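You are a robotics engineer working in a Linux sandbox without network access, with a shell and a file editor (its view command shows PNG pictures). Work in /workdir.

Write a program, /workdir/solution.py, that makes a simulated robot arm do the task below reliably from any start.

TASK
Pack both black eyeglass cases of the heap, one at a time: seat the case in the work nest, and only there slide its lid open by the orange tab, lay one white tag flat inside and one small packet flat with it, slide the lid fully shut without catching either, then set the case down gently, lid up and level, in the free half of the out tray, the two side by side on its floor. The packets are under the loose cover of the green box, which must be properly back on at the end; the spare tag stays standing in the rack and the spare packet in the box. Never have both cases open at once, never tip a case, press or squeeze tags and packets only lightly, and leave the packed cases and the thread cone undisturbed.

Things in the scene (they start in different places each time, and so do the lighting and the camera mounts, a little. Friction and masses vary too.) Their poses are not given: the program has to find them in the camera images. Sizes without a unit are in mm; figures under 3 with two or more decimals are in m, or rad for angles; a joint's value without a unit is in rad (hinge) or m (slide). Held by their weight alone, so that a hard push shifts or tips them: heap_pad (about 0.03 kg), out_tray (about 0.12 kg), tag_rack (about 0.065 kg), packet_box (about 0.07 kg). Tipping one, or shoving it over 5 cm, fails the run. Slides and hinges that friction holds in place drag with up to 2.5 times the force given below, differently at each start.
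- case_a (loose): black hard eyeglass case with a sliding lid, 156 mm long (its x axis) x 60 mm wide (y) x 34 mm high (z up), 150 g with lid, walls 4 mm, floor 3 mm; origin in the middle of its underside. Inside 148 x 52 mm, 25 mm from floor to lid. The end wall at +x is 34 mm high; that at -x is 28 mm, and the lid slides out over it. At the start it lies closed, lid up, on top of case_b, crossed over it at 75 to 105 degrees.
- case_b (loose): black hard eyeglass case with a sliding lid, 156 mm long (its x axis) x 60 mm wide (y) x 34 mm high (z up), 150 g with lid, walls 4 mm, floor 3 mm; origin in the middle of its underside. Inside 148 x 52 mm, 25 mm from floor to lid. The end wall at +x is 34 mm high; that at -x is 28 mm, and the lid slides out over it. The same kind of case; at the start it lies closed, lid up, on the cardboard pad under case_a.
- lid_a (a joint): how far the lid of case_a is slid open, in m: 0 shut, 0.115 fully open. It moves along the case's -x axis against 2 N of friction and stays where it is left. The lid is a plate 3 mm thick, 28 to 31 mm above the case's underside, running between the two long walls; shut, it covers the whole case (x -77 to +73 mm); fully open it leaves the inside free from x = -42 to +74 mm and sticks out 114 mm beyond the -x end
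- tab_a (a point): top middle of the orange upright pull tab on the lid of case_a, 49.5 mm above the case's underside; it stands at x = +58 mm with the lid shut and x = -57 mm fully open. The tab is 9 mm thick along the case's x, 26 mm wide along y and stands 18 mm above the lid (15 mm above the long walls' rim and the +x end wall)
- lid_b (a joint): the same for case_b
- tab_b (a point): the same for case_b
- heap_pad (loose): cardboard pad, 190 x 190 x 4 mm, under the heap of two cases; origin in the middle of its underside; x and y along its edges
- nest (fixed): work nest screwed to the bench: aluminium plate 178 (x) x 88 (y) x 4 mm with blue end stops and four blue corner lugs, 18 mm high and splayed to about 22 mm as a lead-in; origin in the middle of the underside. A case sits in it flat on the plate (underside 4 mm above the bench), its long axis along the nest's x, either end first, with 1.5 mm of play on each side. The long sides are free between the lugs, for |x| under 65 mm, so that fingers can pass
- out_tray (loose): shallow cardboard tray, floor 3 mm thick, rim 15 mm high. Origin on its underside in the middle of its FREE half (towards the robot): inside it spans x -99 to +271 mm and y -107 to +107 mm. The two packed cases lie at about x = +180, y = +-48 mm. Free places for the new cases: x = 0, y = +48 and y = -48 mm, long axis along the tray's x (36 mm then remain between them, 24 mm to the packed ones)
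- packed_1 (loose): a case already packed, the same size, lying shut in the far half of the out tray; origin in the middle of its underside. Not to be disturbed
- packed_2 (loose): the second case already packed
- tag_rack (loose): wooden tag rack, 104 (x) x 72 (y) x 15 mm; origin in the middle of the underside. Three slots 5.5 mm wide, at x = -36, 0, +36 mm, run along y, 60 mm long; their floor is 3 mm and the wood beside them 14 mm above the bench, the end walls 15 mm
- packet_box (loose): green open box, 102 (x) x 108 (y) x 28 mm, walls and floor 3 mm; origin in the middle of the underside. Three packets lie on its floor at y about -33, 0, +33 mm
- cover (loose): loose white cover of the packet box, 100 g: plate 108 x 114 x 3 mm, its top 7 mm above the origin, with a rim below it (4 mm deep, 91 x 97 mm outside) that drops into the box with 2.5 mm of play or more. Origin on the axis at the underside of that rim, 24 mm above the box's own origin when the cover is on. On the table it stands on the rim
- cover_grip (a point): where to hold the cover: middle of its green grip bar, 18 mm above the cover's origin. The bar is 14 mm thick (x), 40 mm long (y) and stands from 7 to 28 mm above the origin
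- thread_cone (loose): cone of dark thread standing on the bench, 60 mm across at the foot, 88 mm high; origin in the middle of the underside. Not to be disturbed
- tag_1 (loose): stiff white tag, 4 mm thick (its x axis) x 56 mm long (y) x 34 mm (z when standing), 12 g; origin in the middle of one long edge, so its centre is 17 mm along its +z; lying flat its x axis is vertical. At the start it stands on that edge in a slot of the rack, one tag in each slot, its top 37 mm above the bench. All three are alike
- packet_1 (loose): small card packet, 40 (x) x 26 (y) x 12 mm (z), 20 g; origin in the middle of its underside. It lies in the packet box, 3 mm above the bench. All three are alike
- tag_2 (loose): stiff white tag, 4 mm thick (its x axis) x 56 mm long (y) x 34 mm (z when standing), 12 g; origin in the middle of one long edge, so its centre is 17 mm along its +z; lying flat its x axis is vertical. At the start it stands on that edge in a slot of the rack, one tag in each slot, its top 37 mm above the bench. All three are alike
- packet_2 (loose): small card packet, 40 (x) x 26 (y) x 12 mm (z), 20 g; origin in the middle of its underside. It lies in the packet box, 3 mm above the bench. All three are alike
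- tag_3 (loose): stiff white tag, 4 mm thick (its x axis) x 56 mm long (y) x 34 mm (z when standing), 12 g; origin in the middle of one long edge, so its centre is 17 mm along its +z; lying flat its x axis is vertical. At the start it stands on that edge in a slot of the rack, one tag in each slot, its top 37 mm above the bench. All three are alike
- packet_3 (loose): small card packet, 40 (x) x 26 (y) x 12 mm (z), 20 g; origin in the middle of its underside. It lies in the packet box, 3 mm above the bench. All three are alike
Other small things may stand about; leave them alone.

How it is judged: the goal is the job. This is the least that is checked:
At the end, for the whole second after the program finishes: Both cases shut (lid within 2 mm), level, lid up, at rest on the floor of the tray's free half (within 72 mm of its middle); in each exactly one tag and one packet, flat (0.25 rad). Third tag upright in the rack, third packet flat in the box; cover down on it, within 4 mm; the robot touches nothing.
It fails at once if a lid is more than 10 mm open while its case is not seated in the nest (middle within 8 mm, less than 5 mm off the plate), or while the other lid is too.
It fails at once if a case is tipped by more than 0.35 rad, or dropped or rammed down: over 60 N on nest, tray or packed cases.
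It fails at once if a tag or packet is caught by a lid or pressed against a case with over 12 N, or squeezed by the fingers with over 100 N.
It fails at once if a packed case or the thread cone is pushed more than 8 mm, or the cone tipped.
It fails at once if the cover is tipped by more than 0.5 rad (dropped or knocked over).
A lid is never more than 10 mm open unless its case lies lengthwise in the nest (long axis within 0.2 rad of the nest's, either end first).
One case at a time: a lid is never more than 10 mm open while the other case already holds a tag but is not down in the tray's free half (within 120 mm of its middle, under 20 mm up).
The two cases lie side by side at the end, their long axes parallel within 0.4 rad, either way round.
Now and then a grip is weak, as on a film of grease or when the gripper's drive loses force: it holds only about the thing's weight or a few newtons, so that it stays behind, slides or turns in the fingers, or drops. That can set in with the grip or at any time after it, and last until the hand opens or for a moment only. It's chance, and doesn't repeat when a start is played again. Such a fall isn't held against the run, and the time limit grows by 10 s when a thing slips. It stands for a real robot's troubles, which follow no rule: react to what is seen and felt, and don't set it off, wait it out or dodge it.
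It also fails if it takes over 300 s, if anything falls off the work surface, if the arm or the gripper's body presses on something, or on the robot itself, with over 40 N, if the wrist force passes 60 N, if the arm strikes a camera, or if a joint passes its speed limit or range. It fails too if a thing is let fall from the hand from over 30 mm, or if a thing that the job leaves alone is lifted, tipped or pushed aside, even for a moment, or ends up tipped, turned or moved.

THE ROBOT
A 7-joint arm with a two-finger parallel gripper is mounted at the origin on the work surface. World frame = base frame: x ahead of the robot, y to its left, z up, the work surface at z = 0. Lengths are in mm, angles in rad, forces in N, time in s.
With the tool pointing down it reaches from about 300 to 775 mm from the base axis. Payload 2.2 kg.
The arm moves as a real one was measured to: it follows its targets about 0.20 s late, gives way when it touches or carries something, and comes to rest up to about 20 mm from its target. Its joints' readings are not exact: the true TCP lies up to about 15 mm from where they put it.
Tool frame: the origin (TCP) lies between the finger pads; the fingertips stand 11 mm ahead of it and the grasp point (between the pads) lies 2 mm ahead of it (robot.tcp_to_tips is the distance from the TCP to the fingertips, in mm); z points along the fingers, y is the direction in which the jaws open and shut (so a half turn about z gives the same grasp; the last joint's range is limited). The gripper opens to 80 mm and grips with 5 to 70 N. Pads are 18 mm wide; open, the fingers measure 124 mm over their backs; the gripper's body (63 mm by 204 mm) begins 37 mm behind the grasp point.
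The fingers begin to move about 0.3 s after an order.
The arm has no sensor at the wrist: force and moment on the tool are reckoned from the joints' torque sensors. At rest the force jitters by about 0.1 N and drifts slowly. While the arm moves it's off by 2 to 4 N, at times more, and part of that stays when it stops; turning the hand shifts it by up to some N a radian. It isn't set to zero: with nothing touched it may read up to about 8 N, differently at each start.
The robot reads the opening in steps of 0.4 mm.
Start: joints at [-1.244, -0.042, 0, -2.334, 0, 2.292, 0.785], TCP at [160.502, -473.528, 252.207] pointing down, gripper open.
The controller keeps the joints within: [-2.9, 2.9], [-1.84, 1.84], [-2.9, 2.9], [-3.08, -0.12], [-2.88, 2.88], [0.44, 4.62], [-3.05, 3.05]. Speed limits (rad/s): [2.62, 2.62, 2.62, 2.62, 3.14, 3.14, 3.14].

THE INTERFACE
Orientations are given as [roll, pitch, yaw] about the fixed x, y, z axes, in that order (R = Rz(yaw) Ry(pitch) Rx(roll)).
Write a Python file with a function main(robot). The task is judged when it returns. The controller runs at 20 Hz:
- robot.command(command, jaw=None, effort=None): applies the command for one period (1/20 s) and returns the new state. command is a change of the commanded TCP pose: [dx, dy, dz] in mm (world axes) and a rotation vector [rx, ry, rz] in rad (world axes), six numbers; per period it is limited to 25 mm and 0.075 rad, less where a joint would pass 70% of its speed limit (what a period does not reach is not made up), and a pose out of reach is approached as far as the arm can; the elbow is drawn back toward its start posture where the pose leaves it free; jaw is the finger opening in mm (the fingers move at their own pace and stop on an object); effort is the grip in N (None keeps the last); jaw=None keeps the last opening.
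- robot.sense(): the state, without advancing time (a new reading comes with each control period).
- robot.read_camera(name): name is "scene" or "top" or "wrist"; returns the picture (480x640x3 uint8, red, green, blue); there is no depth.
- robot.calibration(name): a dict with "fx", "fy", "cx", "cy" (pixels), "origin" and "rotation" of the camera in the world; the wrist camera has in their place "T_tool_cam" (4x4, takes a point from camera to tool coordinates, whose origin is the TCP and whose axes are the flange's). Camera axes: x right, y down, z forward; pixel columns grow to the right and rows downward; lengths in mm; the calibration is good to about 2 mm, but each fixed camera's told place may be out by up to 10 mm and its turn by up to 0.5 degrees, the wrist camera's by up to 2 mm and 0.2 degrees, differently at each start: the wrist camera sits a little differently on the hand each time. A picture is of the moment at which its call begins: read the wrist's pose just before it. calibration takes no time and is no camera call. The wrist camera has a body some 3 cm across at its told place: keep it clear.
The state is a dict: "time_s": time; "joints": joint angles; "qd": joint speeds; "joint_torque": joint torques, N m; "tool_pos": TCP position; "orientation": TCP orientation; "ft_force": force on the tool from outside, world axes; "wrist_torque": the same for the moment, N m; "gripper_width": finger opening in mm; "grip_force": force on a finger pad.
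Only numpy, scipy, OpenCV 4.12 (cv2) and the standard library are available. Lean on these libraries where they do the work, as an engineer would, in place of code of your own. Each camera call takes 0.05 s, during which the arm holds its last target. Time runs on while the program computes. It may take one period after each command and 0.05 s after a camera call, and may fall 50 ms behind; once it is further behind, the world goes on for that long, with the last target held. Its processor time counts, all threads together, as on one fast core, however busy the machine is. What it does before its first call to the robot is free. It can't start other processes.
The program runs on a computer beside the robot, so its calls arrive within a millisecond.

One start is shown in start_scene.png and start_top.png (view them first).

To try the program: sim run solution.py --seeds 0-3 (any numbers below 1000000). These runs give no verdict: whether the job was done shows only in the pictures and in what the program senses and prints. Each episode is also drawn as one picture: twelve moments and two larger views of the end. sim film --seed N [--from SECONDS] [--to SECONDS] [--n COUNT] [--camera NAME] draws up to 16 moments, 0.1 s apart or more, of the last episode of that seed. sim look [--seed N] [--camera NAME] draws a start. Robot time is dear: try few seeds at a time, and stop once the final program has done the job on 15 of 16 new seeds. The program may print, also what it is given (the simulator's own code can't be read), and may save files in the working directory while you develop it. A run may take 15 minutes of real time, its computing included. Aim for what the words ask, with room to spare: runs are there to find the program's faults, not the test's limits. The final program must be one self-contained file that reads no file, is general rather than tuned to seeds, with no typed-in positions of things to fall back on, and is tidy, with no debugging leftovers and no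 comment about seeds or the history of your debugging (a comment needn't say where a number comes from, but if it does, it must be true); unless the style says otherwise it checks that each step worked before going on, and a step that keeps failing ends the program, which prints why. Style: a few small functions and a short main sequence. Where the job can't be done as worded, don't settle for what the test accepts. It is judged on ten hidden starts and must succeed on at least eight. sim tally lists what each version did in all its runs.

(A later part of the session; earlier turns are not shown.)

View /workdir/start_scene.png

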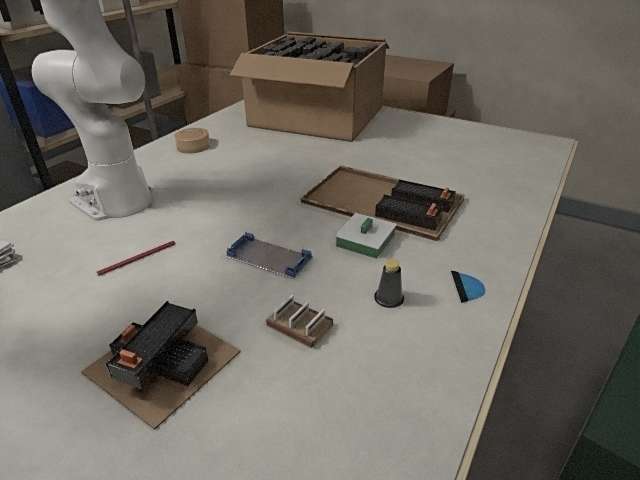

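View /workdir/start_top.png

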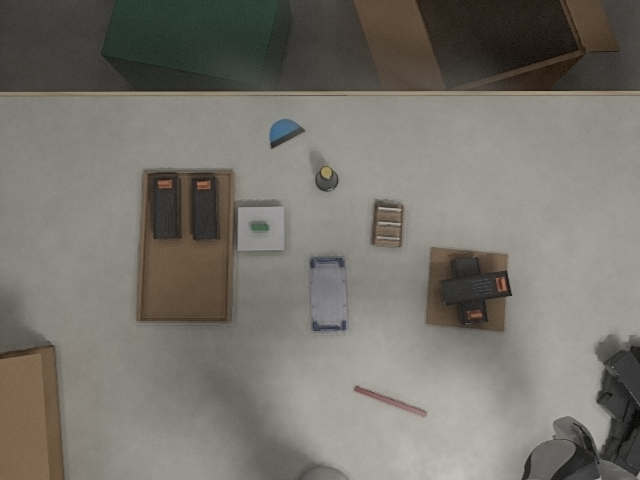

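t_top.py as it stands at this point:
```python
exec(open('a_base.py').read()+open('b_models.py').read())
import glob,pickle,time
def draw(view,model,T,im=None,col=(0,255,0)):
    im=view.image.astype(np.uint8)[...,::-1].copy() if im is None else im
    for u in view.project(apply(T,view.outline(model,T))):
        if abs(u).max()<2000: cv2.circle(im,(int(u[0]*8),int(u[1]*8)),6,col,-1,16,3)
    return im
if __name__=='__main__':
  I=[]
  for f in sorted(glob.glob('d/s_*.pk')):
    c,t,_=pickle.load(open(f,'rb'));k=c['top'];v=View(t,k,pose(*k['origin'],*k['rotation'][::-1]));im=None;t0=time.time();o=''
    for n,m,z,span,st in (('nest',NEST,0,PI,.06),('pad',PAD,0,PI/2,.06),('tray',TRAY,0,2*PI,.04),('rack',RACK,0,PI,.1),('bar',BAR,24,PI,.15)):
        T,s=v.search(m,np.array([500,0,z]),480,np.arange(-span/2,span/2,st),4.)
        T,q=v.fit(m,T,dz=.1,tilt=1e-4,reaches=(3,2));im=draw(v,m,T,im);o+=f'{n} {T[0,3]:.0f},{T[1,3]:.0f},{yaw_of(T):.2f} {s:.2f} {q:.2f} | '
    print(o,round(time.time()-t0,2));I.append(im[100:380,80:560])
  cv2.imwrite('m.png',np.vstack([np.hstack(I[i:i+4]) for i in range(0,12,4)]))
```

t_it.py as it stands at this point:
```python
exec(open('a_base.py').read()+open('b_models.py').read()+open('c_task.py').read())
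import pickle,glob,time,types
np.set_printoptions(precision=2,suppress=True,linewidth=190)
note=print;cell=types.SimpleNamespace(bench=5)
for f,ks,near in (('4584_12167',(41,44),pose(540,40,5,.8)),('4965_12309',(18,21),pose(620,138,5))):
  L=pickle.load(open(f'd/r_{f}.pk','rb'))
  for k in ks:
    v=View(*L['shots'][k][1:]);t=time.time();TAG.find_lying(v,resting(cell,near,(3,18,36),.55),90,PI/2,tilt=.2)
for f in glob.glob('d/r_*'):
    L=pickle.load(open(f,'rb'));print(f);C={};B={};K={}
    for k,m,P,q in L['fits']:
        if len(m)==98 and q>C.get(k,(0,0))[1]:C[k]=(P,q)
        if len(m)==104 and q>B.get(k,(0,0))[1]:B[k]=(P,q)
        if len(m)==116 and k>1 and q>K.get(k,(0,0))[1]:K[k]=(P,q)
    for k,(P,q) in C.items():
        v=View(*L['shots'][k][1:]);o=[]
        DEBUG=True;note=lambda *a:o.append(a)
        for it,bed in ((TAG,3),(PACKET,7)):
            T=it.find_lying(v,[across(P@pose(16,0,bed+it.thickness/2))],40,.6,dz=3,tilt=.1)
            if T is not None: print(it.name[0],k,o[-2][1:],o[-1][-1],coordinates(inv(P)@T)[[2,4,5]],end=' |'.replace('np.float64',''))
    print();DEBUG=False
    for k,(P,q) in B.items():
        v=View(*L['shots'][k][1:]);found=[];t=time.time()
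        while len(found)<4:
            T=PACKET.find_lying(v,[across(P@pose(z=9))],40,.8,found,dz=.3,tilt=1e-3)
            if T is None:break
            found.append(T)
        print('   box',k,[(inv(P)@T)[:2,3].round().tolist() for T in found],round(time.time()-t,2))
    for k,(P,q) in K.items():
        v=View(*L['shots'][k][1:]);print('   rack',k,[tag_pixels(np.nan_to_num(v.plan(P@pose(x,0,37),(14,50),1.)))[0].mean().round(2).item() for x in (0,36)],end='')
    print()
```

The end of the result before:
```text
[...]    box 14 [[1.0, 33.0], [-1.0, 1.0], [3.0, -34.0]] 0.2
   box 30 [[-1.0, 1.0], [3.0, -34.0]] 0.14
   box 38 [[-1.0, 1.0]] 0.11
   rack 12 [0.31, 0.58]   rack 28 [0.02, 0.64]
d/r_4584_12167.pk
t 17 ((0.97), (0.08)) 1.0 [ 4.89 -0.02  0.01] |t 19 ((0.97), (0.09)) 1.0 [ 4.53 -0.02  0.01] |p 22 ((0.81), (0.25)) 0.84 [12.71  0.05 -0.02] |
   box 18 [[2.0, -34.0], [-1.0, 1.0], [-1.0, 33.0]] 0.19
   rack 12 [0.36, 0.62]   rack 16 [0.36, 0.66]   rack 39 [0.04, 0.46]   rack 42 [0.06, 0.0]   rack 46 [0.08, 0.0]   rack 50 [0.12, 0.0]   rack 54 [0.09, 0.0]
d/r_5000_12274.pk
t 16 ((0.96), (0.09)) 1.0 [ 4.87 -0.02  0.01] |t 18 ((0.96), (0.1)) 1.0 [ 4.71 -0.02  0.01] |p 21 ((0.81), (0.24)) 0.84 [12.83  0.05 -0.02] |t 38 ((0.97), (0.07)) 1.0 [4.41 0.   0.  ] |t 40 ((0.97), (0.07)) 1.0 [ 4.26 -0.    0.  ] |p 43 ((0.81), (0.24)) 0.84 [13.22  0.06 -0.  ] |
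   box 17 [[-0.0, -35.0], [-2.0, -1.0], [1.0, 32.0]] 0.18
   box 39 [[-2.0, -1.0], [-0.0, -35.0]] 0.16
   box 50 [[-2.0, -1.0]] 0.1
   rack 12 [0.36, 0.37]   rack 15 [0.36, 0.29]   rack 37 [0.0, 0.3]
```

```bash
cd /workdir; cat > t_it2.py <<'E'
exec(open('a_base.py').read()+open('b_models.py').read()+open('c_task.py').read())
import pickle,glob,time,types
np.set_printoptions(precision=2,suppress=True,linewidth=190)
note=print;cell=types.SimpleNamespace(bench=5);I=[]
def stat(v,T,q,n):
    top=np.nan_to_num(v.plan(T@pose(z=2),(60,104),.5));g=top.mean(2);c=cv2.morphologyEx(g,cv2.MORPH_CLOSE,np.ones((7,7)));f,m=tag_pixels(top)
    prof=np.median((1-g/(c+1))[25:80],0);pk=((prof[1:-1]>=prof[:-2])&(prof[1:-1]>prof[2:])&(prof[1:-1]>.1)).sum()
    print(n,'q %.2f face %.2f marks %.2f bright %.2f peaks %d max %.2f'%(q,f.mean(),m.mean(),np.median(g)/np.percentile(v.image,90),pk,prof.max()));I.append(top[...,::-1].astype(np.uint8))
for f,ks,near in (('4584_12167',(41,44),pose(540,60,5,1.8)),('4965_12309',(18,19,21),pose(628,98,5,-.2)),('5000_12274',(),0)):
  L=pickle.load(open(f'd/r_{f}.pk','rb'))
  for k in ks:
    v=View(*L['shots'][k][1:]);stat(v,*v.match(TAG.lying,resting(cell,near,(3,12),.3),8,.2,tilt=.2),'bench')
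for f in sorted(glob.glob('d/r_*'))[:9]:
    L=pickle.load(open(f,'rb'));C={}
    for k,m,P,q in L['fits']:
        if len(m)==98 and q>C.get(k,(0,0))[1]:C[k]=(P,q)
    for k,(P,q) in C.items():
        v=View(*L['shots'][k][1:]);T,q=v.match(TAG.lying,[across(P@pose(16,0,5))],14,.6,dz=3,tilt=.1)
        if q>.55 and tag_pixels(np.nan_to_num(v.plan(T,(60,104),.5)))[0].mean()>.6: stat(v,T,q,f[4:9]+str(k))
I+=[I[0]*0]*(-len(I)%15);cv2.imwrite('m.png',cv2.resize(np.vstack([np.hstack(I[i:i+15]) for i in range(0,len(I),15)]),None,fx=2,fy=2))
E
OMP_NUM_THREADS=1 python3 t_it2.py
```

View /workdir/m.png

```text
bench q 1.00 face 0.97 marks 0.08 bright 0.98 peaks 3 max 0.28
bench q 0.74 face 0.01 marks 0.00 bright 0.28 peaks 0 max 0.06
bench q 1.00 face 0.97 marks 0.04 bright 1.04 peaks 3 max 0.23
bench q 0.98 face 0.97 marks 0.07 bright 0.87 peaks 3 max 0.28
bench q 1.00 face 0.97 marks 0.00 bright 1.05 peaks 3 max 0.19
4584_11 q 0.66 face 1.00 marks 0.00 bright 0.66 peaks 0 max 0.04
4584_13 q 0.67 face 1.00 marks 0.00 bright 0.66 peaks 0 max 0.04
4584_17 q 1.00 face 0.97 marks 0.08 bright 0.98 peaks 3 max 0.36
4584_19 q 1.00 face 0.97 marks 0.08 bright 0.98 peaks 3 max 0.36
4584_38 q 0.62 face 1.00 marks 0.00 bright 0.67 peaks 0 max 0.05
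4584_40 q 0.56 face 1.00 marks 0.00 bright 0.66 peaks 0 max 0.04
4584_43 q 0.70 face 1.00 marks 0.00 bright 0.66 peaks 0 max 0.04
4584_47 q 0.66 face 1.00 marks 0.00 bright 0.66 peaks 0 max 0.04
4584_51 q 0.62 face 1.00 marks 0.00 bright 0.66 peaks 0 max 0.04
4626_13 q 0.74 face 1.00 marks 0.00 bright 0.61 peaks 0 max 0.06
4626_15 q 1.00 face 0.97 marks 0.07 bright 0.92 peaks 3 max 0.27
4626_18 q 0.69 face 0.92 marks 0.00 bright 0.38 peaks 1 max 0.20
4626_28 q 0.72 face 0.96 marks 0.01 bright 0.40 peaks 1 max 0.21
4626_29 q 0.77 face 1.00 marks 0.00 bright 0.61 peaks 0 max 0.03
4626_31 q 1.00 face 0.97 marks 0.07 bright 0.95 peaks 3 max 0.29
4644_11 q 0.63 face 1.00 marks 0.00 bright 0.55 peaks 0 max 0.10
4644_13 q 1.00 face 0.97 marks 0.10 bright 0.85 peaks 3 max 0.36
4644_27 q 0.70 face 1.00 marks 0.00 bright 0.55 peaks 0 max 0.08
4644_29 q 1.00 face 0.97 marks 0.11 bright 0.86 peaks 3 max 0.38
4644_31 q 1.00 face 0.97 marks 0.11 bright 0.87 peaks 3 max 0.37
4746_10 q 0.77 face 0.66 marks 0.00 bright 0.35 peaks 2 max 0.15
4746_13 q 1.00 face 0.96 marks 0.07 bright 0.91 peaks 3 max 0.28
4746_16 q 0.71 face 0.61 marks 0.00 bright 0.35 peaks 3 max 0.16
4746_29 q 1.00 face 0.96 marks 0.07 bright 0.92 peaks 3 max 0.29
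4775_16 q 0.73 face 1.00 marks 0.00 bright 0.38 peaks 3 max 0.14
4775_19 q 0.58 face 1.00 marks 0.00 bright 0.71 peaks 0 max 0.07
4775_22 q 1.00 face 0.97 marks 0.07 bright 0.98 peaks 3 max 0.26
4775_24 q 1.00 face 0.97 marks 0.06 bright 0.98 peaks 3 max 0.26
4775_28 q 0.73 face 1.00 marks 0.00 bright 0.38 peaks 2 max 0.13
4775_38 q 0.70 face 0.87 marks 0.00 bright 0.36 peaks 2 max 0.12
4775_41 q 1.00 face 0.97 marks 0.05 bright 0.65 peaks 3 max 0.23
4775_43 q 1.00 face 0.97 marks 0.05 bright 0.66 peaks 3 max 0.24
4775_46 q 1.00 face 0.97 marks 0.05 bright 0.66 peaks 3 max 0.25
4775_49 q 1.00 face 0.97 marks 0.05 bright 0.64 peaks 3 max 0.25
4775_52 q 1.00 face 0.97 marks 0.05 bright 0.66 peaks 3 max 0.25
4775_13 q 1.00 face 0.97 marks 0.07 bright 0.77 peaks 3 max 0.28
4775_29 q 1.00 face 0.97 marks 0.08 bright 0.84 peaks 3 max 0.31
4901_11 q 0.73 face 1.00 marks 0.00 bright 0.71 peaks 0 max 0.03
4901_13 q 1.00 face 0.97 marks 0.07 bright 0.99 peaks 3 max 0.28
4901_16 q 0.72 face 1.00 marks 0.00 bright 0.43 peaks 3 max 0.12
4901_31 q 1.00 face 0.97 marks 0.07 bright 1.00 peaks 3 max 0.29
4965_15 q 0.72 face 0.86 marks 0.00 bright 0.52 peaks 0 max 0.04
4965_17 q 0.78 face 0.87 marks 0.00 bright 0.54 peaks 0 max 0.05
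4965_20 q 0.79 face 0.88 marks 0.00 bright 0.54 peaks 0 max 0.04
4965_23 q 0.76 face 0.87 marks 0.00 bright 0.53 peaks 0 max 0.05
4965_26 q 0.74 face 0.87 marks 0.00 bright 0.53 peaks 0 max 0.05
5000_16 q 1.00 face 0.96 marks 0.10 bright 0.93 peaks 3 max 0.34
5000_18 q 1.00 face 0.96 marks 0.10 bright 0.88 peaks 3 max 0.34
5000_22 q 0.69 face 0.85 marks 0.02 bright 0.38 peaks 3 max 0.24
5000_35 q 0.71 face 0.90 marks 0.02 bright 0.41 peaks 5 max 0.29
5000_38 q 1.00 face 0.97 marks 0.07 bright 0.92 peaks 3 max 0.30
5000_40 q 1.00 face 0.97 marks 0.07 bright 0.87 peaks 3 max 0.30
```

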